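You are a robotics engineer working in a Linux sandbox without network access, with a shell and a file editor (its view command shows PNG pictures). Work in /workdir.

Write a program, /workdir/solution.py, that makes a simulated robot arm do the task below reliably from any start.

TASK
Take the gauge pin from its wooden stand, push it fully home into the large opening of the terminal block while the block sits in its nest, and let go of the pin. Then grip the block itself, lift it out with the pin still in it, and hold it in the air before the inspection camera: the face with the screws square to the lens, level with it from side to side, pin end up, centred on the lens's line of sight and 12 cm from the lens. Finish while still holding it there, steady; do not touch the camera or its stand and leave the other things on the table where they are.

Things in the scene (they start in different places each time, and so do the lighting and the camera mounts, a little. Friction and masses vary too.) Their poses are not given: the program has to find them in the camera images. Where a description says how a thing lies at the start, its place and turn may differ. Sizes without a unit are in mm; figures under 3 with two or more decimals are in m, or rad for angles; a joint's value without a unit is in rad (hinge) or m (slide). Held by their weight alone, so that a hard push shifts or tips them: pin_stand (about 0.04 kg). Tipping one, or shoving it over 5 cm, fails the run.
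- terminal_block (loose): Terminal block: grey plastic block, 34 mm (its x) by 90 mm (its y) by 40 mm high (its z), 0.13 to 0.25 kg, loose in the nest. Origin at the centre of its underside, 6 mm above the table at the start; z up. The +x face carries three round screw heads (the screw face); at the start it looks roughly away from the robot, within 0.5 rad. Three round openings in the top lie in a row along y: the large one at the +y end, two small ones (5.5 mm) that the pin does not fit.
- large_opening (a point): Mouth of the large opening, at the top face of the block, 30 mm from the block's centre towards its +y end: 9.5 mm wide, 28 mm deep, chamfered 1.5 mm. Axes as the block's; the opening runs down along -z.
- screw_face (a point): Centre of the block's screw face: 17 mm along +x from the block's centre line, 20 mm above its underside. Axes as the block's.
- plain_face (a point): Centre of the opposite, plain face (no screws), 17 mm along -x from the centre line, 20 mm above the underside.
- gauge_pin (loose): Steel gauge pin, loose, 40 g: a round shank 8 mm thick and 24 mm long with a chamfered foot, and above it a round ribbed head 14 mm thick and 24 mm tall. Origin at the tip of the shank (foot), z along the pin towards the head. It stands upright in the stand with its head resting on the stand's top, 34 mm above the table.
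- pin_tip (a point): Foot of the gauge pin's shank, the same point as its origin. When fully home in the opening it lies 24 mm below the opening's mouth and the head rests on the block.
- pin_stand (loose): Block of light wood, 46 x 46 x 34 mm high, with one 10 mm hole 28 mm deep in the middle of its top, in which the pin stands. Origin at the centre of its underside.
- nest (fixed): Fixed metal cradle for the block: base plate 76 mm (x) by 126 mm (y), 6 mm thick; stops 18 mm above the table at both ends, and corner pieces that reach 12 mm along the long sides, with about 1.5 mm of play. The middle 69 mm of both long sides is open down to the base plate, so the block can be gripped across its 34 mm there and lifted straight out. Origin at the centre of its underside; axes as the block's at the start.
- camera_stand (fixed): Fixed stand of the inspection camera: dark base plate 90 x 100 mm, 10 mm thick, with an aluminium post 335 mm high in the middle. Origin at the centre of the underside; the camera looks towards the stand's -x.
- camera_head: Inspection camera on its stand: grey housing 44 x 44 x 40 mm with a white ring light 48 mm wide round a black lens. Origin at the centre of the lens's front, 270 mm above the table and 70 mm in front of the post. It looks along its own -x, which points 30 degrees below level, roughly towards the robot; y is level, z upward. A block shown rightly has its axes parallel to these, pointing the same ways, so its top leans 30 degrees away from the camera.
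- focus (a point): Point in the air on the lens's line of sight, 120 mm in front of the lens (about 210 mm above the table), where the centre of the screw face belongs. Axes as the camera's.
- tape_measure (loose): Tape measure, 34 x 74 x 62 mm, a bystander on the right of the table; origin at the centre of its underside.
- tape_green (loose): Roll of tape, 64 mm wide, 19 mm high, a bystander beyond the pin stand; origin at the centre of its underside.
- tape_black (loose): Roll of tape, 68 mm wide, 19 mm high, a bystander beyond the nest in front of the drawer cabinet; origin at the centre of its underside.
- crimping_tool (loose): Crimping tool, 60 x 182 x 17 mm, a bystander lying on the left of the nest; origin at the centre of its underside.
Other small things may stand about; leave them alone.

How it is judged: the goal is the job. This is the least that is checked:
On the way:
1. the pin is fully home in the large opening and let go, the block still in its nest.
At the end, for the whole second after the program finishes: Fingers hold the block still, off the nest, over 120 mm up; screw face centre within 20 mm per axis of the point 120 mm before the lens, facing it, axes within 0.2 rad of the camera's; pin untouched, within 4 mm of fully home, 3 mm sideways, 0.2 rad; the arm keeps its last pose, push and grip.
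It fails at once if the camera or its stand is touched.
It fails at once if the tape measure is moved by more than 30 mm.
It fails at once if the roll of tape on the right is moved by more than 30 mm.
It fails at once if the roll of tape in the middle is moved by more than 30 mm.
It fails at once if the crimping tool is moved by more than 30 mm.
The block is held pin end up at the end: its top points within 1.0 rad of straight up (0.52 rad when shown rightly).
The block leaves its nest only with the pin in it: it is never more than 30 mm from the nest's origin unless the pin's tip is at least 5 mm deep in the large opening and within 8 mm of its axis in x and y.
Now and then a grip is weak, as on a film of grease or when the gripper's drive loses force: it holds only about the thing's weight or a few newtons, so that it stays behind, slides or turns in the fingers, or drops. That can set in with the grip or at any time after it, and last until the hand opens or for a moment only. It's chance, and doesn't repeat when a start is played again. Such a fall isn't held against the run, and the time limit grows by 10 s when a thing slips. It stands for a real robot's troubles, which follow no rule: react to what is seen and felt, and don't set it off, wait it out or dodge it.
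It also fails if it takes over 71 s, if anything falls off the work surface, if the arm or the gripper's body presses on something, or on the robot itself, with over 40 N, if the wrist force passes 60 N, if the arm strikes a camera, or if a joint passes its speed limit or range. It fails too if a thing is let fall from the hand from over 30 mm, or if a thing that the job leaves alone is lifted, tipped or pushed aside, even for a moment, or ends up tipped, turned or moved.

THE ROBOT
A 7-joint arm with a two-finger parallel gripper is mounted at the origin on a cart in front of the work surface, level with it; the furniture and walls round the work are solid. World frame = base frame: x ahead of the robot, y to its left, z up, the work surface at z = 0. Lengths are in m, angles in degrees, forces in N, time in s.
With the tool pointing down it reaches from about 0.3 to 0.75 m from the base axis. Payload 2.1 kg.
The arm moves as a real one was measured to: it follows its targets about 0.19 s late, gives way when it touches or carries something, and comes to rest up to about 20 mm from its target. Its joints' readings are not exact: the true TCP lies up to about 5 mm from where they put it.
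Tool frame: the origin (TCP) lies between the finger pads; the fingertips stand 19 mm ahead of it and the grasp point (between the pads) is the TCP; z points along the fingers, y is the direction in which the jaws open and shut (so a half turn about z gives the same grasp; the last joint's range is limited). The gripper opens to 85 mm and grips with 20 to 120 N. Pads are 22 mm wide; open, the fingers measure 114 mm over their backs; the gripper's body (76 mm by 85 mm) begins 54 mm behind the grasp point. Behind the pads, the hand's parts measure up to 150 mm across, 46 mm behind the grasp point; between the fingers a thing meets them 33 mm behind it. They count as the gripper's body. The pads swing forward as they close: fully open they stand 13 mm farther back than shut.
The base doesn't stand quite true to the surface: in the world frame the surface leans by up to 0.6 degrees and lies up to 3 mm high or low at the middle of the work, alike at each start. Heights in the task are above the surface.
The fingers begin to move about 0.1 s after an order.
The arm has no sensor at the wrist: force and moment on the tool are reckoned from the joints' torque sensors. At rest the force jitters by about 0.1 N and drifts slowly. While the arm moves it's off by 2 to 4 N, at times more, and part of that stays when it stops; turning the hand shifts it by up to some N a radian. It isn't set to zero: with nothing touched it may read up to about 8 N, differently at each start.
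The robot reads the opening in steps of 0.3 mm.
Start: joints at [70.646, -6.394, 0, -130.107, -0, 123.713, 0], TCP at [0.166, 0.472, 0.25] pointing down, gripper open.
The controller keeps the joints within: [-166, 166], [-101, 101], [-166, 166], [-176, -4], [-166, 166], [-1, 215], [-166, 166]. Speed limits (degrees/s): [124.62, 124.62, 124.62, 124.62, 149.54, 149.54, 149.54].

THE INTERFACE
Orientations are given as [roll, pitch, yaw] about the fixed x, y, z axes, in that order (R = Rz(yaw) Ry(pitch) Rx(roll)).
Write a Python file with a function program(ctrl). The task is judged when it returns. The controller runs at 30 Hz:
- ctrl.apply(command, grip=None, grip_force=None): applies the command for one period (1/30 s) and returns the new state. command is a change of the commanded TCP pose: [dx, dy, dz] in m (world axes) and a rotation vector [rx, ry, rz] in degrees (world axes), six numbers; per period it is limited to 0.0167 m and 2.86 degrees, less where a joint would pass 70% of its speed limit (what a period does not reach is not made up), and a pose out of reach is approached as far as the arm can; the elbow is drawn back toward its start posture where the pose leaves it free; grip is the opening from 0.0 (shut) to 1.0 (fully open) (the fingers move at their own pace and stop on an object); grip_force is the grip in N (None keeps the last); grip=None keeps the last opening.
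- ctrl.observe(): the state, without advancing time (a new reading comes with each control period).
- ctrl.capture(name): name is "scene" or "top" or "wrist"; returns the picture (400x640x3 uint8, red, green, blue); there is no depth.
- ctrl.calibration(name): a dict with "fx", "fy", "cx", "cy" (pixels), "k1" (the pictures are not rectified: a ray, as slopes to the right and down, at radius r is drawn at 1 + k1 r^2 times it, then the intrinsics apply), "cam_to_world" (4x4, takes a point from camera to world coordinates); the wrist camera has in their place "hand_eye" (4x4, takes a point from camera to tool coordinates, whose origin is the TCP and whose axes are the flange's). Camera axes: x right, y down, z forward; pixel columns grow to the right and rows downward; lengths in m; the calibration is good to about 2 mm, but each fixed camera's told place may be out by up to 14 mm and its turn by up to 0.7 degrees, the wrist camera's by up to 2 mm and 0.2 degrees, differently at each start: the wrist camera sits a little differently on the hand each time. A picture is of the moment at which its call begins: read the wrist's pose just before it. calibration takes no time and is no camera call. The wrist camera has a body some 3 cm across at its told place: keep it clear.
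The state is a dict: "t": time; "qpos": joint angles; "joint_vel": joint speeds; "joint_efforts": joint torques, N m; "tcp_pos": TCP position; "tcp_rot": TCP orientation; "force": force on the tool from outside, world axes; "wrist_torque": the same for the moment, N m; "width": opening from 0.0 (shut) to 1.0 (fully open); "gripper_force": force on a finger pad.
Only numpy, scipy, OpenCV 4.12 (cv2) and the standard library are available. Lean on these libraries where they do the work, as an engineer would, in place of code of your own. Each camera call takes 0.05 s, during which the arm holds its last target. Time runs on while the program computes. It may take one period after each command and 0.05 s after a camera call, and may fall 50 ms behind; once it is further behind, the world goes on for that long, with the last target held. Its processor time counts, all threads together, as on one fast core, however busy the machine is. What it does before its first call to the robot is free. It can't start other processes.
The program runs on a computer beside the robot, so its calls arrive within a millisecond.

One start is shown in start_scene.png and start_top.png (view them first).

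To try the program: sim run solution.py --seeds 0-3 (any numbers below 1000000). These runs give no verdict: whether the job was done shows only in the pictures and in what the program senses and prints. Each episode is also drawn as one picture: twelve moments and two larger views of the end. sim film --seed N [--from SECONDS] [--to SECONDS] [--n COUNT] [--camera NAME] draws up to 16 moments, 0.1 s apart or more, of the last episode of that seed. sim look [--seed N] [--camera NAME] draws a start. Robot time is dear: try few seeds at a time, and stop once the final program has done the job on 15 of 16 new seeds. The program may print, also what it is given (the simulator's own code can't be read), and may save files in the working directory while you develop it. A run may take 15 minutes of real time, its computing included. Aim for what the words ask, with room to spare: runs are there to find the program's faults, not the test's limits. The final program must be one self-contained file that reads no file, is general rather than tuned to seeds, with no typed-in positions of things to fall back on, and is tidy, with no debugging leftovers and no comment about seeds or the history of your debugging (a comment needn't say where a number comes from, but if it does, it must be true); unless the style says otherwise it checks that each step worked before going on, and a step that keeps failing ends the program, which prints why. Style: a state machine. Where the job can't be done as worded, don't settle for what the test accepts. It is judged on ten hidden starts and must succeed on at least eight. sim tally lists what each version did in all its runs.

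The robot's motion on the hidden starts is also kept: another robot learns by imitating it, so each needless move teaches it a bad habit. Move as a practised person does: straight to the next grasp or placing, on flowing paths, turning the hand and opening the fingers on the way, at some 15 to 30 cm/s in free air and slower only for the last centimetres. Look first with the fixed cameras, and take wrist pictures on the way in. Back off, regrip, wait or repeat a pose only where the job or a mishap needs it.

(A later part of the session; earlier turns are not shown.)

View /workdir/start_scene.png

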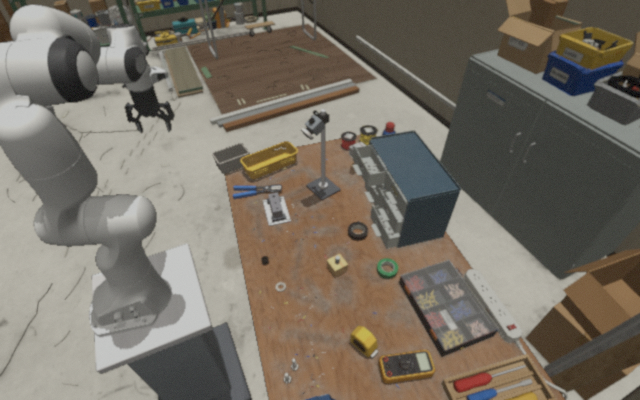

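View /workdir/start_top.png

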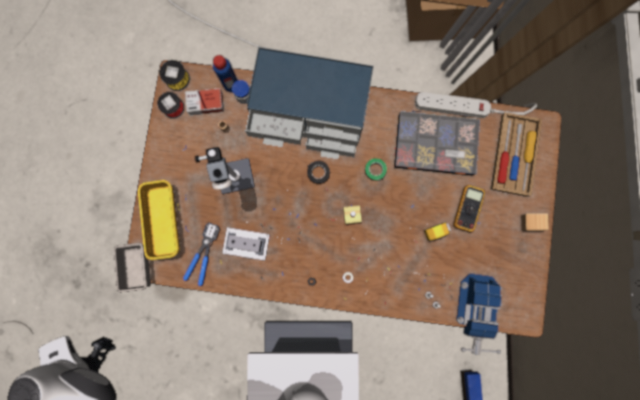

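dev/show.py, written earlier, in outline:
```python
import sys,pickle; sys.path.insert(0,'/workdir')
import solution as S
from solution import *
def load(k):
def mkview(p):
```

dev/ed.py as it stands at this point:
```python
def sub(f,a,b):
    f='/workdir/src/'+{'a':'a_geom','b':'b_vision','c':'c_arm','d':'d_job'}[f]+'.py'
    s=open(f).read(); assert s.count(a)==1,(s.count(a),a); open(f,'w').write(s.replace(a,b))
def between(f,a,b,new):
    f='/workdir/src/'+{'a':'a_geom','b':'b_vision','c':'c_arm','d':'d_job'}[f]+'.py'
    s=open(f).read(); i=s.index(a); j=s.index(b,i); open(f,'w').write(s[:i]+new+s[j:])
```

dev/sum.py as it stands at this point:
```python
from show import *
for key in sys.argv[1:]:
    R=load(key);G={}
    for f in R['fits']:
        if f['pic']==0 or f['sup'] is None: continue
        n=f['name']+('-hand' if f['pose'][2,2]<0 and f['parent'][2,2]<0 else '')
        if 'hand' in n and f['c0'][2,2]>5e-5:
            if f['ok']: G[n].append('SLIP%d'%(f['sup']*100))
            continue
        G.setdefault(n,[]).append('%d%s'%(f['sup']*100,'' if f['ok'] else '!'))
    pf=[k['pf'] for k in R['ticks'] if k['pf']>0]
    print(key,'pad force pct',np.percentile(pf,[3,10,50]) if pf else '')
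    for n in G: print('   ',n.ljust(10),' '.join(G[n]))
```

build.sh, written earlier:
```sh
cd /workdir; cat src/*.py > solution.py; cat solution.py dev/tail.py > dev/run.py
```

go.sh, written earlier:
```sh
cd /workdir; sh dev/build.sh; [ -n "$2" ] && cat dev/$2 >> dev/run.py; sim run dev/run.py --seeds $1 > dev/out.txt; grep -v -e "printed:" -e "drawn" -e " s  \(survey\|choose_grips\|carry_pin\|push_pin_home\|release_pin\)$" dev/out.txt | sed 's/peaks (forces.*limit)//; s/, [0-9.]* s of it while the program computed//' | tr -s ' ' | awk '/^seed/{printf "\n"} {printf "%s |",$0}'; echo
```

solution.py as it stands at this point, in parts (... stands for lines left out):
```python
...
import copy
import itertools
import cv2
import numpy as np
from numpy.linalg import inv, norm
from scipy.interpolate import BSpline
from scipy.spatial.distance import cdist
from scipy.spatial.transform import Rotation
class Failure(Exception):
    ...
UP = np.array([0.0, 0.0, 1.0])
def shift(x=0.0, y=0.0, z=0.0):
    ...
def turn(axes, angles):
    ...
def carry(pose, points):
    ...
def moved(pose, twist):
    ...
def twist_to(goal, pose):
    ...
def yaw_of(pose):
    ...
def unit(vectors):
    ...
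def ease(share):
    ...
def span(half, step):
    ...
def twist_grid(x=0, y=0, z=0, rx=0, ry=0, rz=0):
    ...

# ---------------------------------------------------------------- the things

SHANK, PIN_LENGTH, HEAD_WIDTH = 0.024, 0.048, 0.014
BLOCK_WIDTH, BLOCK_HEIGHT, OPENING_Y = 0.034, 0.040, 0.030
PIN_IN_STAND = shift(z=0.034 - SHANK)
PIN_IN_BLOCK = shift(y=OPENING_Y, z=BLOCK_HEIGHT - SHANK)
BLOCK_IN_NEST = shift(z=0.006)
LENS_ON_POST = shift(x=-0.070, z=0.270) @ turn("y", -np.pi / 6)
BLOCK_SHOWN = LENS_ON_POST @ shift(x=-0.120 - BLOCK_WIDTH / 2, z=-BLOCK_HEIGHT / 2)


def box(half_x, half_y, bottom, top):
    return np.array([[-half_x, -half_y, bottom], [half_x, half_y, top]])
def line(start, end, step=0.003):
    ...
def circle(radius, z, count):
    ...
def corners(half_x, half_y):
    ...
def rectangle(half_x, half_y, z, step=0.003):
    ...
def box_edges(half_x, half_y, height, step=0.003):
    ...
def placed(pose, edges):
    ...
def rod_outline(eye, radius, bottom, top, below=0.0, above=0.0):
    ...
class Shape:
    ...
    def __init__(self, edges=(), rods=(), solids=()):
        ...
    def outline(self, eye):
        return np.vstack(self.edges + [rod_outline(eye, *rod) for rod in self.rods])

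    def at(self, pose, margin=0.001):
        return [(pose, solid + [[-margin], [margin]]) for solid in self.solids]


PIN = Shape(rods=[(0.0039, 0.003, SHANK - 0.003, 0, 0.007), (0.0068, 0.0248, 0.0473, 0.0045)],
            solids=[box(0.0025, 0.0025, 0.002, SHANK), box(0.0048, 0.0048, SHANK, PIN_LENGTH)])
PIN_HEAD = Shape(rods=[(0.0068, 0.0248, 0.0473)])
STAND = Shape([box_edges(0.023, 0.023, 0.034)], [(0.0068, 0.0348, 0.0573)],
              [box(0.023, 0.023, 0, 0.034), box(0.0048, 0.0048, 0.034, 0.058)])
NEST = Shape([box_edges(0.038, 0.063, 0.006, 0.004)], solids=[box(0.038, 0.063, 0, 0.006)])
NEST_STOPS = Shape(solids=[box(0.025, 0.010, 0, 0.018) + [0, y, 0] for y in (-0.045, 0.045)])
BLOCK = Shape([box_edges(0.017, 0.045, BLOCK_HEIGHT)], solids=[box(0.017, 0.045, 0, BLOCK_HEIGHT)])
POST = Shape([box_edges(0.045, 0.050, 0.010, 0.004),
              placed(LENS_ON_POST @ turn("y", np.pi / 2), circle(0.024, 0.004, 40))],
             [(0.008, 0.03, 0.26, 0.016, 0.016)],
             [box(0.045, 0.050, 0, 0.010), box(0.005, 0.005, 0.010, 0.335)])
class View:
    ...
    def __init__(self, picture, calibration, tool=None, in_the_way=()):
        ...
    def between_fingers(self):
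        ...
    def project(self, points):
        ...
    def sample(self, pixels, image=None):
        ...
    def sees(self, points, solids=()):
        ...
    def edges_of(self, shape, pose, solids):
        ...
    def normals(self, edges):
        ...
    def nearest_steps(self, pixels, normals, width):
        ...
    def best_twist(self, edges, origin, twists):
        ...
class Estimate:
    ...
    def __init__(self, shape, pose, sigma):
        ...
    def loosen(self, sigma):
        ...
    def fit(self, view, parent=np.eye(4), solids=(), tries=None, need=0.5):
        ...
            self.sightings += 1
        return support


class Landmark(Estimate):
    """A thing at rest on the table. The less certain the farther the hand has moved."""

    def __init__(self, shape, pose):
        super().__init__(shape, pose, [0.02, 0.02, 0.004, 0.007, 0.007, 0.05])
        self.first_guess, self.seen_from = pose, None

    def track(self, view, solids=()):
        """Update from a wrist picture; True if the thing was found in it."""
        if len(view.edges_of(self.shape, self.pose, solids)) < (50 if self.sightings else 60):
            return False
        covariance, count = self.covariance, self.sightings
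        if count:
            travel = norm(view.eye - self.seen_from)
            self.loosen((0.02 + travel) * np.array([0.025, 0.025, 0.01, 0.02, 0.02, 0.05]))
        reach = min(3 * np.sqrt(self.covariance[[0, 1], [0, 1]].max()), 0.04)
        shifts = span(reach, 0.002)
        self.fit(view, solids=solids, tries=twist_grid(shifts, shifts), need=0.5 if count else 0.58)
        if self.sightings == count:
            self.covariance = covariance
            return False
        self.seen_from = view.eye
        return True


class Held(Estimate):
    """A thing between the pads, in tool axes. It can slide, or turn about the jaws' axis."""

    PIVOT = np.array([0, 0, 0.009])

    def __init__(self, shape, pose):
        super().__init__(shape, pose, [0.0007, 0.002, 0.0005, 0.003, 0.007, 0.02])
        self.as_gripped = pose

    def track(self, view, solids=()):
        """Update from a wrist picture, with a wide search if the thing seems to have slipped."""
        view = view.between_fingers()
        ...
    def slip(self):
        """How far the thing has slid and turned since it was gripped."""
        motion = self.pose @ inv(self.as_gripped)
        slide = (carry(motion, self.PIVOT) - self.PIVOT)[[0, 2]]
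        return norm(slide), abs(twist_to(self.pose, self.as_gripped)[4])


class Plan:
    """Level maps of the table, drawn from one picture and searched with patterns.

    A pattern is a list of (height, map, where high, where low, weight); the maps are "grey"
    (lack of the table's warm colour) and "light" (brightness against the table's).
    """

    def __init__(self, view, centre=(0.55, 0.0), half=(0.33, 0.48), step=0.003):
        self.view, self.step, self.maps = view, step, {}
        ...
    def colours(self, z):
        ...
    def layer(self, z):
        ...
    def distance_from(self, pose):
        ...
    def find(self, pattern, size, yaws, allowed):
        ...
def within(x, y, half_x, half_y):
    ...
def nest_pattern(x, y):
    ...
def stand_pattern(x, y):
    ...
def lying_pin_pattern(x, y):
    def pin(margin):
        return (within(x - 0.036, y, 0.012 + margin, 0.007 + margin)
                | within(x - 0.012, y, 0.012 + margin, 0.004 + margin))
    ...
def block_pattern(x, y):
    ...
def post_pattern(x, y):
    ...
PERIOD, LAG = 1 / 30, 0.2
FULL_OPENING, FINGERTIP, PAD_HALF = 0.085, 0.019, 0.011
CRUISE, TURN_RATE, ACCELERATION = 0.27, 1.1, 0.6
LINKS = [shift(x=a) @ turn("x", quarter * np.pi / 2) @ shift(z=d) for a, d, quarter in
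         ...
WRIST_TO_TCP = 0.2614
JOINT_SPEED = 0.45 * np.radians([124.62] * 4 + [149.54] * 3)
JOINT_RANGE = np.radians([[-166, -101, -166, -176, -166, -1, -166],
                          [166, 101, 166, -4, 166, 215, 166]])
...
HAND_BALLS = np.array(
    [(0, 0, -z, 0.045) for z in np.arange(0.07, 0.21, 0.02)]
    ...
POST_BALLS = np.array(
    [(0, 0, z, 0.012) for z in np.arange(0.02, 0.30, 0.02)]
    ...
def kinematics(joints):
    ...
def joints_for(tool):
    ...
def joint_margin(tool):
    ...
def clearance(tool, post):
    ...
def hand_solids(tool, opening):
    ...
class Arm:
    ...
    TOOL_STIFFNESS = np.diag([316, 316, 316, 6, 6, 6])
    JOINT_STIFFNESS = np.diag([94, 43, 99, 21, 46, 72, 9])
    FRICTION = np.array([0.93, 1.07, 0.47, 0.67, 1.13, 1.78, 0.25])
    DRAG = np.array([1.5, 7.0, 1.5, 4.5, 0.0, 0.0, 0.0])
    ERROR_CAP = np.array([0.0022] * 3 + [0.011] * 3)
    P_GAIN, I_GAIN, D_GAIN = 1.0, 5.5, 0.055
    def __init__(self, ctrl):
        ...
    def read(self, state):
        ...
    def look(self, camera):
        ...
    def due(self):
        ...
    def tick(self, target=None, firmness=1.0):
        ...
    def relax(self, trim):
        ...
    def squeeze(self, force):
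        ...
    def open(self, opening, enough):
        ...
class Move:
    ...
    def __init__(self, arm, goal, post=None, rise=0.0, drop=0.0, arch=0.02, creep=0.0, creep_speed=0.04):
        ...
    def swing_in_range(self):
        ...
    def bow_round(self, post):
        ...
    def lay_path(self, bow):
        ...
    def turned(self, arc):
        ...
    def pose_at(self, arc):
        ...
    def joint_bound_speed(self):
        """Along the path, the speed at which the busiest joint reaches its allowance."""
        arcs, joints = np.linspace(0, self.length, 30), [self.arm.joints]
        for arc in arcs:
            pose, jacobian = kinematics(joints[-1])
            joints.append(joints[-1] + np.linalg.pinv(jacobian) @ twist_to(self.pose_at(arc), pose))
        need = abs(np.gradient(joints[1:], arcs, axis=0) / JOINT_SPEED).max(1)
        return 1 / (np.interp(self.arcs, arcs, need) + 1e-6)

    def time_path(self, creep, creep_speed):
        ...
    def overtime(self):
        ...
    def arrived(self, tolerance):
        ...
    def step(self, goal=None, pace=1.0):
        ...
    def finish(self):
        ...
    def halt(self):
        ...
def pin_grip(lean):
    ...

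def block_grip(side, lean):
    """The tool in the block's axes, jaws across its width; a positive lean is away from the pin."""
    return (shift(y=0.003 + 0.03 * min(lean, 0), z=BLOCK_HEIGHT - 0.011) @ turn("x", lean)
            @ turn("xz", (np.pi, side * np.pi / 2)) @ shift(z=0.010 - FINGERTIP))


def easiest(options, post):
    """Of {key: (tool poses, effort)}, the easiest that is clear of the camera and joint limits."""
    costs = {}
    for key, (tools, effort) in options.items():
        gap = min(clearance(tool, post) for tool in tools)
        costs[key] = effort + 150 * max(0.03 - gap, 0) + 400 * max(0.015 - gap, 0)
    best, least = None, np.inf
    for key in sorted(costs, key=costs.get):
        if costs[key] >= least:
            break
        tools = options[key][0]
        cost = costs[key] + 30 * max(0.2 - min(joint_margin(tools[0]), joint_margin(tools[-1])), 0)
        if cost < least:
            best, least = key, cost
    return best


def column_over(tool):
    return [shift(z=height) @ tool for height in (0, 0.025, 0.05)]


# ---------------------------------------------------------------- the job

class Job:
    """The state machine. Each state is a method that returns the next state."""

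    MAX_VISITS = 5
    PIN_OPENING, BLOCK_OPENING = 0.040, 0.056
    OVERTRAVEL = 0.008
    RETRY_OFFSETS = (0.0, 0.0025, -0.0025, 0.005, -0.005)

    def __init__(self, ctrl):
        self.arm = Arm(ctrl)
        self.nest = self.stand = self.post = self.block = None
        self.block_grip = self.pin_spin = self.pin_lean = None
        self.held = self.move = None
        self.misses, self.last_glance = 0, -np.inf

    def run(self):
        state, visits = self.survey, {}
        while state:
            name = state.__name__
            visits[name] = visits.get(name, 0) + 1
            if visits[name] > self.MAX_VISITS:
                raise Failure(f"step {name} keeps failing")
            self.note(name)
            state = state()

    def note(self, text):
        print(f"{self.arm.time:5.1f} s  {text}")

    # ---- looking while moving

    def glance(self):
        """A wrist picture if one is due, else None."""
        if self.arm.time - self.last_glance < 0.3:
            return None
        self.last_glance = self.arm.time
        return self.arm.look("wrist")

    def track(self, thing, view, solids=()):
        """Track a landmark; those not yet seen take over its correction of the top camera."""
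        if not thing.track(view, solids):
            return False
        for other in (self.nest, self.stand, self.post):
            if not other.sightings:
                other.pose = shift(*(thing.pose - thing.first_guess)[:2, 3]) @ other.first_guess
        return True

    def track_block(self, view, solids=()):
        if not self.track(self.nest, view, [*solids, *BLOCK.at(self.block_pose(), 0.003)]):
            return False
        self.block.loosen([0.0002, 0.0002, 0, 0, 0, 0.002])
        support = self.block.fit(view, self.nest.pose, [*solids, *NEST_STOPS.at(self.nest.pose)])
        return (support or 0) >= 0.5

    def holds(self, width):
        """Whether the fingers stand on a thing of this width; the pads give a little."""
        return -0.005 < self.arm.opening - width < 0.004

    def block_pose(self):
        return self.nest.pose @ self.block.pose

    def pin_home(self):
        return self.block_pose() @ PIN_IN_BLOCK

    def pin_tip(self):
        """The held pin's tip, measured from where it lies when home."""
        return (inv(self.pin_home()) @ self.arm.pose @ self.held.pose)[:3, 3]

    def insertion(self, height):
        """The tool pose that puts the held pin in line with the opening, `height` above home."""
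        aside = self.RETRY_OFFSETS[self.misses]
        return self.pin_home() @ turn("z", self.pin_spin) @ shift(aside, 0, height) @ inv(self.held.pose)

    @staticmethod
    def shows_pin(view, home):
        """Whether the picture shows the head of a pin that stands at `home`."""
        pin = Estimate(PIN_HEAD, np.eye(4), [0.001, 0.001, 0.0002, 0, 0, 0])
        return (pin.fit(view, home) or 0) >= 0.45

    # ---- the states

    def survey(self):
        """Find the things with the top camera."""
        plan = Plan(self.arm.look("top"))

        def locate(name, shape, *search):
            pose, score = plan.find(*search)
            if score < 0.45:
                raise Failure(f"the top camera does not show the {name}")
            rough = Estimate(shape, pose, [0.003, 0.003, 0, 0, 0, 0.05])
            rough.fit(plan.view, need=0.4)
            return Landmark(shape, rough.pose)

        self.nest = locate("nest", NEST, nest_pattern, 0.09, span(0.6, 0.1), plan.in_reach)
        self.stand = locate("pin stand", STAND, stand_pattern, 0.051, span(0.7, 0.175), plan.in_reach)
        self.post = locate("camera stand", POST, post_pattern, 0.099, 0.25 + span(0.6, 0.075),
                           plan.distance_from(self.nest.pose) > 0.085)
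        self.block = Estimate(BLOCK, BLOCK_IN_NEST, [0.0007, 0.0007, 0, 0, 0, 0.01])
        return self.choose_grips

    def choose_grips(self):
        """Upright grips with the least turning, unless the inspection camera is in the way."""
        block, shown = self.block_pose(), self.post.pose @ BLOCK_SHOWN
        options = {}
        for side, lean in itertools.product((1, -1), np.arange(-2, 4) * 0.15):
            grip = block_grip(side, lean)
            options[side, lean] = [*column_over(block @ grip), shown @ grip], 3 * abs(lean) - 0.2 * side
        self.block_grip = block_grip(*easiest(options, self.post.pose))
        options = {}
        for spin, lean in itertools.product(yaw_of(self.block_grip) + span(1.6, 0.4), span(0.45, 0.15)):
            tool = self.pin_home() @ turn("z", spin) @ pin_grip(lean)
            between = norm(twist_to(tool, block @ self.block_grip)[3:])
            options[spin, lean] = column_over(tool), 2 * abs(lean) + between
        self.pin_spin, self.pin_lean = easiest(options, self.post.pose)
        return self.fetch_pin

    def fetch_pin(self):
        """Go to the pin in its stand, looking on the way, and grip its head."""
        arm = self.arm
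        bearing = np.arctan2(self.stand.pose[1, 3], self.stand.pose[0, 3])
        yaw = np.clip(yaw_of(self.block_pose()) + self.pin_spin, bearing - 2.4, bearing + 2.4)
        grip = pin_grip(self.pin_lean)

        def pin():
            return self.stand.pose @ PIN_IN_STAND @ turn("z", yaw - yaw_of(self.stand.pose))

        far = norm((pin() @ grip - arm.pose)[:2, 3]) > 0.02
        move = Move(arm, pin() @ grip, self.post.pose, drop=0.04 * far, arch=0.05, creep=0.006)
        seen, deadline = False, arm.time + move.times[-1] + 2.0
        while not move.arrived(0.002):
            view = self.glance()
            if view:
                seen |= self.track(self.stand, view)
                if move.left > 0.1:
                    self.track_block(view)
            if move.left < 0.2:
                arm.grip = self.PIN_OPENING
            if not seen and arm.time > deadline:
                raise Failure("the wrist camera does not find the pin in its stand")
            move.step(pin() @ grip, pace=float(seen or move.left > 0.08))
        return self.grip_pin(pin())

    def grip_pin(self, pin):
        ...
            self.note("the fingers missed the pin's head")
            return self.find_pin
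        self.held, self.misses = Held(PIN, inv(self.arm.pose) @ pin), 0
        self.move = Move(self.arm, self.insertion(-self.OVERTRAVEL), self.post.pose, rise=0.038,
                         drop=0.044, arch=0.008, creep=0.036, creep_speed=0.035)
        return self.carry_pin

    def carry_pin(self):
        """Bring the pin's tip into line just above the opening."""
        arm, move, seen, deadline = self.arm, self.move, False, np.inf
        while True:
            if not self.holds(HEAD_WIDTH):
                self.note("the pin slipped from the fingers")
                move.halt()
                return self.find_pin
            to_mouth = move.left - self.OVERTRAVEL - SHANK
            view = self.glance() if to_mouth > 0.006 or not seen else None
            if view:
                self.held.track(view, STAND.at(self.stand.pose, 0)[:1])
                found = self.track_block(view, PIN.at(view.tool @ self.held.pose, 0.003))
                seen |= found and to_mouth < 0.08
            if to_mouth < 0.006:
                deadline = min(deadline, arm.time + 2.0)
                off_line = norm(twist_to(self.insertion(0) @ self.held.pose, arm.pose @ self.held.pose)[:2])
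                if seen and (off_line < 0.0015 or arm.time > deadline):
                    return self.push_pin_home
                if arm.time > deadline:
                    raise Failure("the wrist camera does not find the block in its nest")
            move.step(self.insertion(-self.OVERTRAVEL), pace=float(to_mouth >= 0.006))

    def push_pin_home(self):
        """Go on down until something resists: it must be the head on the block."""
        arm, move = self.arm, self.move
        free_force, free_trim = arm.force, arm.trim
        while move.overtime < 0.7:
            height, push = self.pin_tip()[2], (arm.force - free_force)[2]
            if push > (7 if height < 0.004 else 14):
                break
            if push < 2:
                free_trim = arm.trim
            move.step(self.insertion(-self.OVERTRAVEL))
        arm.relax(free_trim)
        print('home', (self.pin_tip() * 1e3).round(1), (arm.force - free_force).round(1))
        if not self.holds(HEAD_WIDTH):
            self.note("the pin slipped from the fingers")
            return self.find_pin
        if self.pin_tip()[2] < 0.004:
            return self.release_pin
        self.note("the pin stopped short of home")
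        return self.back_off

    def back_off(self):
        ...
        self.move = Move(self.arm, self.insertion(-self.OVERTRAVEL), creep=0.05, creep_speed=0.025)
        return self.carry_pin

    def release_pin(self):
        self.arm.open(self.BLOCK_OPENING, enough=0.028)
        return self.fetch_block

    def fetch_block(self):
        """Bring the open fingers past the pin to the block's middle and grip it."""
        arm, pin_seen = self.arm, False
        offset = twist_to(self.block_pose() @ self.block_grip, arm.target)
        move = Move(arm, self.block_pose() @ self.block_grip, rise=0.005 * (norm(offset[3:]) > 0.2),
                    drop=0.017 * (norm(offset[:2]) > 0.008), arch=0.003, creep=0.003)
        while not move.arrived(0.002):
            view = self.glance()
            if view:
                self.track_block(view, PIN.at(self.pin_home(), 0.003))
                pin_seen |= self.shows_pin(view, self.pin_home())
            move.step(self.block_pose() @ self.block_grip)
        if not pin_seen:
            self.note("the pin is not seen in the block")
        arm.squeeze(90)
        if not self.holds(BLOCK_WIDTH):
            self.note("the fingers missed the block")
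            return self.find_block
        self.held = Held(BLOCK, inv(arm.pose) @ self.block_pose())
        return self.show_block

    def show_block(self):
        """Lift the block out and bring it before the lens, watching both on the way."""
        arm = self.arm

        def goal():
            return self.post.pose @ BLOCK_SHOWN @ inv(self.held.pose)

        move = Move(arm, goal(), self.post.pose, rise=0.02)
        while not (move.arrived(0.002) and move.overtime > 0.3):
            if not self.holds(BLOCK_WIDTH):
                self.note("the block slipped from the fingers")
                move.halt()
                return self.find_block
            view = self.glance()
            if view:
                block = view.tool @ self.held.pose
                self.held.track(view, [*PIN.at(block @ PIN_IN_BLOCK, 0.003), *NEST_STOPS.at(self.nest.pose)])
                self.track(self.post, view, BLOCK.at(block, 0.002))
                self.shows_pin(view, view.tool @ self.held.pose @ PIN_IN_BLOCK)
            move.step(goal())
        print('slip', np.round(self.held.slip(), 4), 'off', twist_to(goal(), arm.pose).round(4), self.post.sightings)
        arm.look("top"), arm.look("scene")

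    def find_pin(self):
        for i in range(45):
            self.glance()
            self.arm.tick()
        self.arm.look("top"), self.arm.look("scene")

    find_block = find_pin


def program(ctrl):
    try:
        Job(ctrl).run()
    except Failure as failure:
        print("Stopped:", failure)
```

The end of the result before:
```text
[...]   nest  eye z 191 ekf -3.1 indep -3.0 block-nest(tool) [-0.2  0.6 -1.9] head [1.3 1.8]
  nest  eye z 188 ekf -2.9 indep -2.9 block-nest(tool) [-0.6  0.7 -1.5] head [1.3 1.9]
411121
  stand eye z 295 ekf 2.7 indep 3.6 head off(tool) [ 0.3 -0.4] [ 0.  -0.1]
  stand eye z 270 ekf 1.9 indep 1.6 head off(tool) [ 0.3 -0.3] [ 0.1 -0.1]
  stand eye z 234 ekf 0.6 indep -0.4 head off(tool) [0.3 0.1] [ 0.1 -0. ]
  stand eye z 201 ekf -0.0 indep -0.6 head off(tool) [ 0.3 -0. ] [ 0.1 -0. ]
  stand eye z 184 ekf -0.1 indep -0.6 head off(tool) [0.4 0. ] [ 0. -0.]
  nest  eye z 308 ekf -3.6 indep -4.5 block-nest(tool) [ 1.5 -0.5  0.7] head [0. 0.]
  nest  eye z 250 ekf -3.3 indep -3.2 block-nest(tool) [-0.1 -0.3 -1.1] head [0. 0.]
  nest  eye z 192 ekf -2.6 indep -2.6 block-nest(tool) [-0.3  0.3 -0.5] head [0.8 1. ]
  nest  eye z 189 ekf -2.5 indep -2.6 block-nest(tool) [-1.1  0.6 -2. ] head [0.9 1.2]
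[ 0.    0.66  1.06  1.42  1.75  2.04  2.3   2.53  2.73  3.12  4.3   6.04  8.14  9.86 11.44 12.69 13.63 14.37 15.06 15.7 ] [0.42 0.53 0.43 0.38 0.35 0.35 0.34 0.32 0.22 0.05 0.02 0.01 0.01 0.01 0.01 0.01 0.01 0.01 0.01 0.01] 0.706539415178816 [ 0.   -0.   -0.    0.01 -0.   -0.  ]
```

```bash
cd /workdir/dev; python3 - <<'E'
from show import *
class A: pass
a=A();a.joints=np.radians([70.646,-6.047,0,-130.28,0,123.7,0]);a.target=kinematics(a.joints)[0]
b=np.arctan2(-.249,.502);g=shift(.502,-.249,.01)@turn('z',min(.47+1.57,b+2.4))@pin_grip(0)
m=Move(a,g,shift(.625,.318)@turn('z',.12),drop=.04,arch=.05,creep=.006);q=a.joints
for arc in np.linspace(0,m.length,30):
    p,J=kinematics(q);t=twist_to(m.pose_at(arc),p);q=q+np.linalg.pinv(J)@t;print(np.degrees(q),t*1e3,np.linalg.svd(J)[1][-1].round(3))
E
```

```text
[  70.6   -6.     0.  -130.3    0.   123.7    0. ] [0. 0. 0. 0. 0. 0.] 0.212
[  69.5   -9.2   -1.4 -134.3   -0.2  124.6   -2.6] [ 14.7 -26.5  -3.    0.   -0.    3.3] 0.212
[  68.2  -12.2   -3.  -137.9   -0.7  125.2   -5.7] [ 15.9 -26.3  -2.5  -0.3  -1.3   9.4] 0.216
[  66.9  -15.    -4.8 -141.2   -1.5  125.8   -9.1] [ 16.  -26.4  -2.5  -0.2  -1.5  14.9] 0.219
[  65.6  -17.7   -6.8 -144.3   -2.6  126.2  -12.8] [ 16.  -26.5  -2.5  -0.2  -1.5  20. ] 0.221
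[  64.1  -20.2   -8.9 -147.    -3.9  126.5  -16.9] [ 15.9 -26.6  -2.5  -0.2  -1.6  24.5] 0.22
[  62.5  -22.5  -11.2 -149.3   -5.5  126.7  -21.2] [ 15.9 -26.7  -2.5  -0.1  -1.5  28.5] 0.218
[  60.8  -24.6  -13.7 -151.4   -7.2  126.8  -25.8] [ 15.8 -26.8  -2.5  -0.1  -1.5  32. ] 0.213
[  59.   -26.4  -16.3 -153.1   -9.2  126.9  -30.6] [ 15.7 -26.8  -2.6  -0.   -1.3  35. ] 0.208
[  57.1  -27.9  -19.1 -154.4  -11.3  127.   -35.7] [ 15.5 -26.9  -2.6   0.   -1.2  37.5] 0.202
[  55.3  -29.1  -22.  -155.3  -13.5  127.   -40.9] [ 15.3 -26.9  -2.6   0.1  -1.   39.5] 0.196
[  53.4  -29.9  -25.  -155.9  -15.6  127.1  -46.4] [ 15.1 -26.8  -2.7   0.3  -0.8  41. ] 0.19
[  51.7  -30.3  -28.2 -156.   -17.8  127.3  -51.9] [ 14.8 -26.8  -2.7   0.5  -0.6  41.9] 0.184
[  50.1  -30.3  -31.5 -155.8  -19.7  127.5  -57.6] [ 14.5 -26.7  -2.7   0.7  -0.4  42.3] 0.18
[  48.7  -30.   -34.9 -155.2  -21.5  127.8  -63.4] [ 14.3 -26.6  -2.7   1.   -0.2  42.2] 0.175
[  47.7  -29.2  -38.3 -154.2  -23.   128.2  -69.2] [ 13.9 -26.6  -2.7   1.2  -0.   41.5] 0.17
[  46.9  -28.1  -42.  -152.9  -24.1  128.7  -75.1] [ 13.6 -26.6  -2.8   1.6   0.2  40.3] 0.164
[  46.6  -26.7  -45.7 -151.3  -24.8  129.2  -81. ] [ 13.3 -26.6  -2.8   1.9   0.4  38.4] 0.158
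[  46.7  -24.9  -49.6 -149.4  -25.   129.9  -86.9] [ 12.8 -26.6  -2.9   2.2   0.6  36. ] 0.151
[  47.3  -22.9  -53.7 -147.2  -24.7  130.6  -92.9] [ 12.4 -26.7  -3.    2.6   1.   33. ] 0.141
[  48.5  -20.5  -58.2 -144.9  -23.7  131.4  -98.9] [ 11.8 -26.9  -3.2   3.    1.4  29.4] 0.13
[  50.4  -17.6  -63.2 -142.3  -21.7  132.4 -105.2] [ 11.5 -26.8  -4.    3.6   2.   25.2] 0.117
[  53.6  -13.8  -69.3 -139.5  -18.3  133.5 -112. ] [ 11.3 -26.5  -5.2   4.7   3.3  20.5] 0.1
[  59.    -8.5  -77.5 -136.6  -12.3  135.  -120.1] [ 10.8 -26.   -7.4   6.8   5.9  15.2] 0.078
[  71.     1.4  -92.2 -133.7    1.   136.9 -133. ] [  9.6 -24.9 -11.9  11.8  12.7   9.4] 0.047
[ -45.2  -89.8   25.5 -130.4 -131.2  137.8  -40.1] [  3.3 -21.5 -30.6  32.4  49.8   1.4] 0.008
[ -25.6 -178.6   48.7 -229.9   87.4  237.2 -180.2] [ 360.7 -400.2 -828.5 2556.5 1523.9   79.7] 0.211
[ 127.2 -475.5  -90.1 -375.  -308.8  444.8 -111.5] [  703.3    18.5  -263.7 -1699.6 -1857.3 -1665. ] 0.049
[  19.4 -454.4 -178.6 -473.3 -410.5  416.8 -157.6] [ -172.8   175.1  -120.8 -2573.7   645.2   659.7] 0.026
[  17.5 -376.6  -73.9 -623.8 -390.7  496.6  -76. ] [  648.2  -407.2    73.2 -2356.8  -256.7    83.3] 0.201
```

```bash
cd /workdir/dev; python3 - <<'E'
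from ed import *
sub('c','''            pose, jacobian = kinematics(joints[-1])
            joints.append(joints[-1] + np.linalg.pinv(jacobian) @ twist_to(self.pose_at(arc), pose))
''','''            pose, jacobian = kinematics(joints[-1])
            elbow_pull = 0.15 * (joints[0] - joints[-1]) * np.eye(7)[2]
            twist = twist_to(self.pose_at(arc), pose) - jacobian @ elbow_pull
            joints.append(joints[-1] + elbow_pull + np.linalg.pinv(jacobian) @ twist)
''')
sub('c',"return 1 / (np.interp(self.arcs, arcs, need) + 1e-6)","return 1 / np.clip(np.interp(self.arcs, arcs, need), 1, 12)")
sub('a',"box_edges(0.038, 0.063, 0.006, 0.004)","box_edges(0.0378, 0.0627, 0.006, 0.004)")
sub('a',"PIN = Shape(","# Sizes as they look in a picture: chamfers and rounded edges pull an outline in a little.\nPIN = Shape(")
sub('b',"[0.025, 0.025, 0.01, 0.02, 0.02, 0.05]","[0.025, 0.025, 0.02, 0.02, 0.02, 0.05]")
sub('b','''    def __init__(self, shape, pose):
        super().__init__(shape, pose, [0.02, 0.02, 0.004, 0.007, 0.007, 0.05])''','''    def __init__(self, shape, pose, spread=0.02, tilt=0.007):
        super().__init__(shape, pose, [spread, spread, 0.004, tilt, tilt, 0.05])''')
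sub('b',"[0.0007, 0.002, 0.0005, 0.003, 0.007, 0.02]","[0.0007, 0.002, 0.0005, 0.003, 0.007, 0.01]")
sub('b','''

class Plan:''','''

def search(view, shape, guesses, spread, solids=()):
    """The Landmark that fits best from any of the guessed poses, or None if none fits well."""
    best, most = None, 0.62
    shifts = twist_grid(span(spread, 0.002), span(spread, 0.002))
    for guess in guesses:
        thing = Landmark(shape, guess, spread, tilt=0.08)
        support = thing.fit(view, solids=solids, tries=shifts) or 0
        if support > most:
            best, most, thing.seen_from = thing, support, view.eye
    return best


class Plan:''')
sub('b',"< (50 if self.sightings else 60)","< (40 if self.sightings else 60)")

sub('d','''def easiest(''','''def lying_pin_grip(pin, side):
    """The tool over a pin that lies on the table, leaning half-way down toward its head.

    The other half of the quarter turn is left for standing the pin up.
    """
    heading = np.arctan2(pin[1, 2], pin[0, 2])
    return (shift(*carry(pin, (0, 0, 0.041)) + 0.0095 * UP) @ turn("xyz", (np.pi, np.pi / 4, heading))
            @ turn("z", (1 - side) * np.pi / 2) @ shift(z=0.010 - FINGERTIP))


def easiest(''')
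sub('d',"        self.held = self.move = None\n","        self.held = self.move = self.fallen_pin = self.fallen_block = None\n")
sub('d',"        self.nest = self.stand = self.post = self.block = None\n","        self.nest = self.stand = self.post = self.block = self.bare_table = None\n")
sub('d',"        return self.choose_grips\n",'''        self.bare_table = cv2.dilate(cv2.blur(plan.layer(0.007)["grey"], (5, 5)), np.ones((9, 9))) < 0.5
        return self.choose_grips
''')
sub('d','''    def track_block(self, view, solids=()):
''','''    def track_block(self, view, solids=()):
        if self.fallen_block:
            return self.fallen_block.track(view, solids)
''')
sub('d',"        return self.nest.pose @ self.block.pose\n","        return self.fallen_block.pose if self.fallen_block else self.nest.pose @ self.block.pose\n")
sub('d','''    def block_pose(self):''','''    def grip_is_weak(self):
        return self.arm.pad_force < 0.5 * self.arm.grip_force

    def block_pose(self):''')
sub('d','''    # ---- the states
''','''    def showing(self):
        """The tool pose that shows the held block rightly."""
        return self.post.pose @ BLOCK_SHOWN @ inv(self.held.pose)

    def watch_held_block(self, view):
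        block = view.tool @ self.held.pose
        self.track(self.post, view, BLOCK.at(block, 0.002))
        return self.held.track(view, [*PIN.at(block @ PIN_IN_BLOCK, 0.003), *NEST_STOPS.at(self.nest.pose)])

    def block_is_slipping(self):
        slid, turned = self.held.slip()
        return self.grip_is_weak() or not self.holds(BLOCK_WIDTH) or slid > 0.007 or turned > 0.15

    def choose_block_grip(self):
        block, shown, options = self.block_pose(), self.post.pose @ BLOCK_SHOWN, {}
        for side, lean in itertools.product((1, -1), np.arange(-2, 4) * 0.15):
            grip = block_grip(side, lean)
            turning = norm(twist_to(block @ grip, self.arm.pose)[3:])
            options[side, lean] = [*column_over(block @ grip), shown @ grip], 3 * abs(lean) + 0.2 * turning
        self.block_grip = block_grip(*easiest(options, self.post.pose))

    # ---- the states of the job
''')
between('d','''        block, shown = self.block_pose(), self.post.pose @ BLOCK_SHOWN
        options = {}
        for side''',"        options = {}\n        for spin","        self.choose_block_grip()\n")
sub('d',"twist_to(tool, block @ self.block_grip)","twist_to(tool, self.block_pose() @ self.block_grip)")
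between('d',"        return self.grip_pin(pin())","    def carry_pin",'''        if not self.grip_pin(pin()):
            return self.find_pin
        return self.lift_pin

    def grip_pin(self, pin):
        self.arm.squeeze(60)
        self.held, self.misses = Held(PIN, inv(self.arm.pose) @ pin), 0
        firm = self.holds(HEAD_WIDTH) and not self.grip_is_weak()
        if not firm:
            self.note("no firm grip on the pin's head")
        return firm

    def lift_pin(self):
        """Begin one flowing move that runs from here to the bottom of the opening."""
        self.move = Move(self.arm, self.insertion(-self.OVERTRAVEL), self.post.pose, rise=0.038,
                         drop=0.044, arch=0.008, creep=0.036, creep_speed=0.035)
        while self.move.length - self.move.left < 0.03 and self.holds(HEAD_WIDTH):
            self.move.step()
        return self.carry_pin

''')
sub('d',"(7 if height < 0.004 else 14)","(7 if height < self.HOME else 14)")
sub('d',"if self.pin_tip()[2] < 0.004:","if self.pin_tip()[2] < self.HOME:")
sub('d',"    OVERTRAVEL = 0.008\n","    OVERTRAVEL = 0.008  # the push aims this far beyond home\n    HOME = 0.006  # a stop this near to home, as reckoned from pictures, is the head on the block\n")
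between('d',"    def fetch_block","def program",'''    def fetch_block(self):
        """Bring the open fingers past the pin to the block's middle and grip it."""
        arm, block_seen, pin_seen = self.arm, False, False
        goal = self.block_pose() @ self.block_grip
        offset = twist_to(goal, arm.target)
        if norm(offset[:2]) < 0.006:
            move = Move(arm, goal, creep=0.003)
        elif offset[2] > -0.04:
            move = Move(arm, goal, rise=0.005 * (norm(offset[3:]) > 0.2), drop=0.017, arch=0.003, creep=0.003)
        else:
            move = Move(arm, goal, drop=0.035, arch=0.003, creep=0.003)
        while not move.arrived(0.002) or (not (block_seen and pin_seen) and move.overtime < 0.7):
            view = self.glance()
            if view:
                block_seen |= self.track_block(view, PIN.at(self.pin_home(), 0.003))
                pin_seen |= self.shows_pin(view, self.pin_home())
            move.step(self.block_pose() @ self.block_grip)
        if not block_seen:
            self.note("the block is not where it was")
            return self.find_block
        if not pin_seen:
            self.note("the pin is not in the block")
            return self.find_pin
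        arm.squeeze(90)
        self.held = Held(BLOCK, inv(arm.pose) @ self.block_pose())
        if self.block_is_slipping():
            self.note("no firm grip on the block")
            return self.find_block
        return self.show_block

    def show_block(self):
        """Lift the block out and bring it before the lens, watching both on the way."""
        low = (self.arm.pose @ self.held.pose)[2, 3] < 0.03
        move = Move(self.arm, self.showing(), self.post.pose, rise=0.02 * low)
        while not move.arrived(0.002):
            view = self.glance()
            if view:
                self.watch_held_block(view)
            if self.block_is_slipping():
                move.halt()
                return self.check_grip
            move.step(self.showing())
        return self.hold_steady

    def hold_steady(self):
        """Come to rest and check the result in fresh pictures."""
        arm, before, pin_seen, block_seen = self.arm, self.held.pose, False, False
        for _ in range(2):
            for _ in range(6):
                arm.tick(firmness=0.0)
            view = arm.look("wrist")
            block_seen |= self.watch_held_block(view)
            pin_seen |= self.shows_pin(view, view.tool @ self.held.pose @ PIN_IN_BLOCK)
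        if self.block_is_slipping():
            return self.check_grip
        error, creep = twist_to(self.showing(), arm.pose), twist_to(self.held.pose, before)
        if norm(error[:3]) > 0.005 or norm(error[3:]) > 0.04 or norm(creep[:3]) > 0.0015:
            return self.show_block
        for seen, what in ((block_seen, "block"), (pin_seen, "pin"), (self.post.sightings, "lens")):
            if not seen:
                raise Failure(f"holding the pose, but the wrist camera cannot confirm the {what}")
        self.note(f"done: block within {1000 * norm(error[:3]):.1f} mm and {norm(error[3:]):.3f} rad "
                  "of its pose before the lens, as measured")
        return None

    # ---- the states after a mishap

    def overlook(self, place):
        """Rise, with the hand upright, to where the wrist camera has a wide view of a place."""
        options = {}
        for height, back in itertools.product((0.16, 0.12), (0, 0.04, 0.08, 0.12)):
            tool = (shift(*(np.array([place[0], place[1], height]) - back * self.post.pose[:3, 0]))
                    @ turn("xz", (np.pi, yaw_of(self.arm.pose))) @ shift(x=0.03))
            options[height, back] = [tool], 5 * back - 5 * height
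        goal = options[easiest(options, self.post.pose)][0][0]
        rise = max(0.095 - self.arm.pose[2, 3], 0)
        Move(self.arm, goal, self.post.pose, rise=rise, arch=0.0).finish()
        return self.arm.look("wrist")

    def on_table(self, pose):
        """A pose found on a level map, set down on the table's measured plane."""
        return shift(z=-carry(inv(self.nest.pose), pose[:3, 3])[2]) @ pose

    def spot(self, view, pattern, size, step):
        """The best place of a pattern in a wrist picture, or None."""
        plan = Plan(view, view.eye[:2], (0.25, 0.25), step)
        ground = np.dstack([plan.x, plan.y, np.zeros_like(plan.x)])[::4, ::4]
        seen = view.sees(ground.reshape(-1, 3)).reshape(ground.shape[:2]).astype(np.uint8)
        pose, score = plan.find(pattern, size, span(3.0, 0.25), cv2.resize(seen, plan.x.shape[::-1]))
        return self.on_table(pose) if score > 0.5 else None

    def pin_whereabouts(self, view):
        """The state that deals with the pin where this picture shows it, or None."""
        self.stand.loosen([0.003, 0.003, 0, 0, 0, 0.05])
        if self.track(self.stand, view) and self.shows_pin(view, self.stand.pose @ PIN_IN_STAND):
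            return self.choose_grips
        if self.track_block(view) and self.shows_pin(view, self.pin_home()):
            return self.release_pin
        place = self.spot(view, lying_pin_pattern, 0.034, 0.002)
        if place is None:
            return None
        guesses = [place @ turn("z", yaw) @ PIN_LYING for yaw in span(0.15, 0.075)]
        self.fallen_pin = search(view, PIN, guesses, 0.006)
        return self.pick_up_pin if self.fallen_pin else None

    def find_pin(self):
        """Look for a lost pin: from here, then from higher up, then with the top camera."""
        arm = self.arm
        arm.open(self.PIN_OPENING, enough=0.035)
        state = self.pin_whereabouts(arm.look("wrist")) or self.pin_whereabouts(self.overlook(arm.pose[:3, 3]))
        if state:
            return state
        plan = Plan(arm.look("top"))
        place, score = plan.find(lying_pin_pattern, 0.036, span(3.0, 0.25), self.bare_table & plan.in_reach)
        if score < 0.4:
            place = max((self.stand.pose, self.nest.pose), key=lambda pose: norm((pose - arm.pose)[:2, 3]))
        return self.pin_whereabouts(self.overlook(place[:3, 3])) or self.find_pin

    def pick_up_pin(self):
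        """Grip the lying pin's head aslant, and choose how to stand it in the opening."""
        arm, pin = self.arm, self.fallen_pin
        side = easiest({side: ([lying_pin_grip(pin.pose, side)], -side) for side in (1, -1)}, self.post.pose)
        goal = lying_pin_grip(pin.pose, side)
        if joint_margin(goal) < 0.05 or clearance(goal, self.post.pose) < 0.01:
            raise Failure("the pin lies where the hand cannot take it")
        arm.grip = 0.034
        move = Move(arm, goal, self.post.pose, drop=0.05, arch=0.03, creep=0.01)
        last_seen = arm.time
        while not move.arrived(0.001):
            view = self.glance()
            if view:
                pin.loosen([0.002, 0.002, 0, 0, 0, 0.03])
                if pin.track(view) or move.left > 0.08:
                    last_seen = arm.time
            if arm.time - last_seen > 1.0 or norm(arm.error[:3]) > 0.008 + 0.2 * move.left:
                self.note("the way to the pin is blocked, or it has rolled on")
                move.halt()
                return self.find_pin
            move.step(lying_pin_grip(pin.pose, side))
        about_own_axis = turn("z", yaw_of(inv(pin.pose) @ arm.pose))
        if not self.grip_pin(pin.pose @ about_own_axis):
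            return self.find_pin
        options = {}
        for spin in span(3.0, 0.25):
            tool = self.pin_home() @ turn("z", spin) @ inv(self.held.pose)
            between = norm(twist_to(tool, self.block_pose() @ self.block_grip)[3:])
            leaning_out = -tool[:2, 2] @ unit(tool[:2, 3])
            options[spin] = column_over(tool), between + 2 * leaning_out
        self.pin_spin = easiest(options, self.post.pose)
        return self.lift_pin

    def check_grip(self):
        """The grip on the block gave way: see what is left of it."""
        self.note("the grip on the block gave way")
        self.watch_held_block(self.arm.look("wrist"))
        if not self.holds(BLOCK_WIDTH):
            return self.find_block
        return self.put_block_back if self.block_is_slipping() else self.show_block

    def put_block_back(self):
        """Set a badly held block down in its nest, to grip it afresh."""
        arm = self.arm
        self.fallen_block = None

        def goal():
            return self.nest.pose @ BLOCK_IN_NEST @ shift(z=-0.002) @ inv(self.held.pose)

        aside = norm((goal() - arm.target)[:2, 3]) > 0.003
        move = Move(arm, goal(), self.post.pose if aside else None, drop=0.025 * aside, arch=0.005, creep=0.018)
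        free_force, free_trim = arm.force, arm.trim
        while move.overtime < 0 and (arm.force - free_force)[2] < 10:
            if not self.holds(BLOCK_WIDTH):
                move.halt()
                return self.find_block
            view = self.glance()
            if view:
                self.watch_held_block(view)
                self.track(self.nest, view, BLOCK.at(view.tool @ self.held.pose, 0.003))
            if move.left > 0.02:
                free_force, free_trim = arm.force, arm.trim
            move.step(goal())
        arm.relax(free_trim)
        return self.find_block

    def block_in_nest(self, view):
        self.fallen_block = None
        self.block = Estimate(BLOCK, BLOCK_IN_NEST, [0.001, 0.001, 0, 0, 0, 0.02])
        return self.track_block(view, PIN.at(self.pin_home(), 0.003)) and self.shows_pin(view, self.pin_home())

    def find_block(self):
        """Look for a lost block: in its nest, askew on the nest's stops, or on the table."""
        arm = self.arm
        arm.open(self.BLOCK_OPENING, enough=0.050)
        if self.block_in_nest(arm.look("wrist")):
            return self.fetch_block
        view = self.overlook(arm.pose[:3, 3])
        if self.block_in_nest(view):
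            return self.fetch_block
        rests = [shift(z=0.018)] + [shift(z=0.012) @ turn(axis, sign * tilt)
                                    for axis, tilt in (("x", 0.15), ("y", 0.35)) for sign in (1, -1)]
        guesses = [self.nest.pose @ turn("z", yaw) @ rest for yaw in span(0.3, 0.1) for rest in rests]
        place = self.spot(view, block_pattern, 0.075, 0.003)
        if place is not None:
            guesses += [place @ turn("z", yaw) for yaw in span(0.3, 0.075)]
        block = search(view, BLOCK, guesses, 0.03)
        for end in (0, np.pi) if block else ():
            if self.shows_pin(view, block.pose @ turn("z", end) @ PIN_IN_BLOCK):
                block.pose = block.pose @ turn("z", end)
                self.fallen_block = block
                self.choose_block_grip()
                Move(arm, shift(z=0.06) @ block.pose @ self.block_grip, self.post.pose).finish()
                return self.fetch_block
        raise Failure("the block fell and is not seen upright with the pin in it")


''')
sub('a',"BLOCK_IN_NEST =",'PIN_LYING = shift(x=-SHANK, z=HEAD_WIDTH / 2) @ turn("y", np.pi / 2)\nBLOCK_IN_NEST =')
sub('b',"within(x - 0.036, y, 0.012 + margin","within(x - 0.012, y, 0.012 + margin");sub('b',"| within(x - 0.012, y","| within(x + 0.012, y")
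E
sh build.sh; cat > fp.py <<'E'
from show import *
for key in '440414 423694 407574 425069 413899 425390 414758 437985 434052 411121 407689'.split():
    R=load(key);F=R['fits'];neg=[];ns=[];pos=[];ps=[]
    g=min(i for i,p in enumerate(R['pics']) if p[1]['width']<.2);rel=min(i for i,p in enumerate(R['pics']) if i>g and p[1]['width']>.25)
    def sup(v,h):
        s=Estimate(PIN_HEAD,np.eye(4),[.001,.001,.0002,0,0,0]).fit(v,h);return [] if s is None else [int(s*100)]
    for f in F:
        if f['name']=='NEST' and f['ok'] and f['pic']:
            s=sup(mkview(R['pics'][f['pic']]),f['pose']@shift(z=.001)@BLOCK_IN_NEST@PIN_IN_BLOCK)
            if f['pic']<g: neg+=s
            if f['pic']>=rel: pos+=s
        if f['name']=='STAND' and f['ok'] and f['pic']: st=f['pose'];ps+=sup(mkview(R['pics'][f['pic']]),st@PIN_IN_STAND)
    for i in range(g+2,g+6): ns+=sup(mkview(R['pics'][i]),st@PIN_IN_STAND)
    print(key,'block neg',neg,'pos',pos,'| stand neg',ns,'pos',ps)
E
python3 fp.py
```

```text
440414 block neg [39] pos [82, 78, 78, 84] | stand neg [22] pos [96, 98, 94, 94, 86, 72]
423694 block neg [40] pos [90, 88, 80, 68] | stand neg [30, 20, 20] pos [94, 68, 98, 96, 96, 94]
407574 block neg [24, 44, 38, 36] pos [74, 78, 60, 40] | stand neg [31, 18, 14] pos [98, 96, 96]
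425069 block neg [40, 36, 28, 38] pos [68, 70, 70, 72, 52, 62, 56] | stand neg [22, 32, 22, 16] pos [96, 96, 94, 98, 100, 100, 100]
413899 block neg [38, 24, 36] pos [57, 66, 76, 34, 72] | stand neg [24, 25] pos [96, 94, 100, 100, 98, 100, 98]
425390 block neg [65, 57] pos [24, 54, 48, 66, 8, 6] | stand neg [20, 18, 12, 16] pos [85, 92, 86, 98, 78, 88, 90, 90]
414758 block neg [51, 30, 36, 34, 20, 33] pos [84, 86, 76, 66, 76] | stand neg [52, 26, 20, 30] pos [90, 92, 96, 94]
437985 block neg [24, 18, 24, 20] pos [76, 66, 64, 85] | stand neg [23, 16, 18] pos [98, 94, 100, 96, 90]
434052 block neg [29, 60] pos [84, 80, 70, 85] | stand neg [30, 28, 18] pos [94, 96, 90, 100, 100, 98]
411121 block neg [51, 32, 24, 32] pos [86, 86, 72, 80] | stand neg [36, 14, 18] pos [98, 94, 92, 92, 90]
407689 block neg [32, 40, 48, 28] pos [57, 78, 80, 82] | stand neg [30] pos [94, 94, 86, 80]
```

```bash
cd /workdir/dev; python3 - <<'E'
from ed import *
sub('d',"def shows_pin(view, home):","def shows_pin(view, home, need=0.5):")
sub('d',"return (pin.fit(view, home) or 0) >= 0.45","return (pin.fit(view, home, tries=twist_grid(span(0.002, 0.001), span(0.002, 0.001))) or 0) >= need")
sub('d',"self.stand.pose @ PIN_IN_STAND):","self.stand.pose @ PIN_IN_STAND, 0.7):")
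sub('d',"if self.track_block(view) and self.shows_pin(view, self.pin_home()):","if self.track_block(view) and self.shows_pin(view, self.pin_home(), 0.7):")
E
sh go.sh 1,138,6,7,8,9; python3 sum.py $(grep "^    key" out.txt | awk '{print $2}')
```

```text

seed 1: ran (11.3 s) | : {'wrist_N': 3.47, 'joint_speed': 0.53} | key 430251 | grip yaw 1.57 lean -0.00 | pin spin 1.57 lean 0.00 | 0.0 s fetch_pin | 5.5 s lift_pin | Stopped: the wrist camera does not find the block in its nest |
seed 138: ran (11.45 s) | : {'wrist_N': 24.09, 'joint_speed': 0.37} | key 425390 | grip yaw -1.57 lean 0.30 | pin spin -1.17 lean -0.30 | 0.0 s fetch_pin | 5.5 s lift_pin | Stopped: the wrist camera does not find the block in its nest |
seed 6: ran (22.26 s) | : {'wrist_N': 31.13, 'joint_speed': 0.63} | key 415391 | grip yaw 1.57 lean 0.45 | pin spin 1.17 lean -0.45 | 0.0 s fetch_pin | 5.5 s lift_pin | home [ 1.3 -0.2 1.8] [-9.4 -1.9 21.7] | 9.1 s fetch_block | 11.0 s show_block | 11.5 s check_grip | 11.5 s the grip on the block gave way | 11.5 s put_block_back | 11.9 s find_block | 14.3 s fetch_block | 17.3 s show_block | 17.7 s check_grip | 17.7 s the grip on the block gave way | 17.7 s show_block | 20.4 s hold_steady | 20.9 s done: block within 1.2 mm and 0.002 rad of its pose before the lens, as measured |
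seed 7: ran (15.41 s) | : {'wrist_N': 9.7, 'joint_speed': 0.62} | key 429554 | grip yaw 1.57 lean 0.30 | pin spin 1.17 lean -0.30 | 0.0 s fetch_pin | 5.4 s lift_pin | home [1.4 1.2 0.9] [-2.9 -0.8 7.6] | 9.4 s fetch_block | 11.2 s show_block | 13.5 s hold_steady | 14.0 s done: block within 2.1 mm and 0.004 rad of its pose before the lens, as measured |
seed 8: ran (14.17 s) | : {'wrist_N': 7.52, 'joint_speed': 0.53} | key 409814 | grip yaw 1.57 lean -0.00 | pin spin 1.57 lean -0.15 | 0.0 s fetch_pin | 5.6 s lift_pin | home [0.4 0. 1.7] [-1.1 -0.3 8.2] | 8.7 s fetch_block | 10.2 s show_block | 12.4 s hold_steady | 12.8 s done: block within 1.9 mm and 0.005 rad of its pose before the lens, as measured |
seed 9: ran (14.45 s) | : {'wrist_N': 7.34, 'joint_speed': 0.49} | key 413797 | grip yaw 1.57 lean -0.00 | pin spin 1.57 lean 0.00 | 0.0 s fetch_pin | 5.4 s lift_pin | home [-0.1 0.3 0.9] [-5.6 0.5 15.6] | 8.8 s fetch_block | 10.2 s show_block | 12.7 s hold_steady | Stopped: holding the pose, but the wrist camera cannot confirm the pin |6 run |
430251 pad force pct [58.5 58.5 58.5]
    NEST       56! 64 72 98 65 99 100 100 100 100 100 98 100 100
    BLOCK      82 82 17! 31! 47! 22! 16! 19! 21! 23! 24! 20!
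    STAND      80 100 82 87 89
    PIN-hand   75 75 80 81 80 81 71 68 69 72 69 77 75 72
425390 pad force pct [58.5 58.5 58.5]
    NEST       62 66 83 72 66 65 86 82 69 75 76 76 75 80 76 77 64
    BLOCK      98 84 90 76 12! 12! 15! 31! 26! 10! 12! 18! 29! 26!
    STAND      92 92 93 81 81 81 79 75
    PIN-hand   72 79 85 83 89 86 78 75 66 76 84 84 85 82
415391 pad force pct [ 4.5 58.5 58.6]
    NEST       81 68 62 75 69 82 76 82 81 82 80 77 64 81 79 74 77 75 99 99 99 97 79 76 71 73 73 75
    BLOCK      76 68 13! 50 72 85 79 92 94 19! 82 93 89 90 61 83 84 82 80 92 94 89 92 93 95
    STAND      82 95 96 91 93 94
    PIN-hand   73 72 75 73 77 75
    PIN_HEAD   64 64 68 44! 78 40! 82 80 84 92 96 66 62 77 70 74 78 78
    POST       51! 64 61 61 64 45! 52 58 68 84 86 78 76 76 76 75 75
    BLOCK-hand 77 33! 26! 32! 72 48! SLIP70 71 76 72 71 69 67 69 68 68 70 69
429554 pad force pct [58.5 58.5 58.6]
    NEST       71 74 52 77 87 76 71 71 80 80 83 96 80 84 70 79 76
    BLOCK      81 91 43! 67 61 46! 81 91 85 79 77 23! 68 81 81 84
    STAND      95 93 73 70 75 75
    PIN-hand   65 86 79 80 85 85 85
    PIN_HEAD   88 60 76 64 86 86 75
    BLOCK-hand 61 62 68 70 79 76 83 75 80 80
    POST       85 90 93 87 85 85 83
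409814 pad force pct [58.5 58.5 58.5]
    NEST       74 60 66 89 66 93 97 98 97 97 98
    BLOCK      83 89 90 97 62 87 92 86 87 86 88
    STAND      93 70 87 89 84 85 84
    PIN-hand   78 80 76 77 66
    PIN_HEAD   62 64 80 76 72 72
    BLOCK-hand 69 70 79 80 75 81 81 81 82
    POST       86 70 87 96 91
413797 pad force pct [58.5 58.5 58.5]
    NEST       80 67 66 79 59 100 98 100 98 98 98
    BLOCK      83 83 92 82 82 80 89 80 86 78 73
    STAND      91 76 80 87 87
    PIN-hand   56! 68 71 75 74 72
    PIN_HEAD   78 84 80 51
    BLOCK-hand 64 56! 78 80 83 83 78 66 74 71
    POST       96 91 71 81 85 87
```

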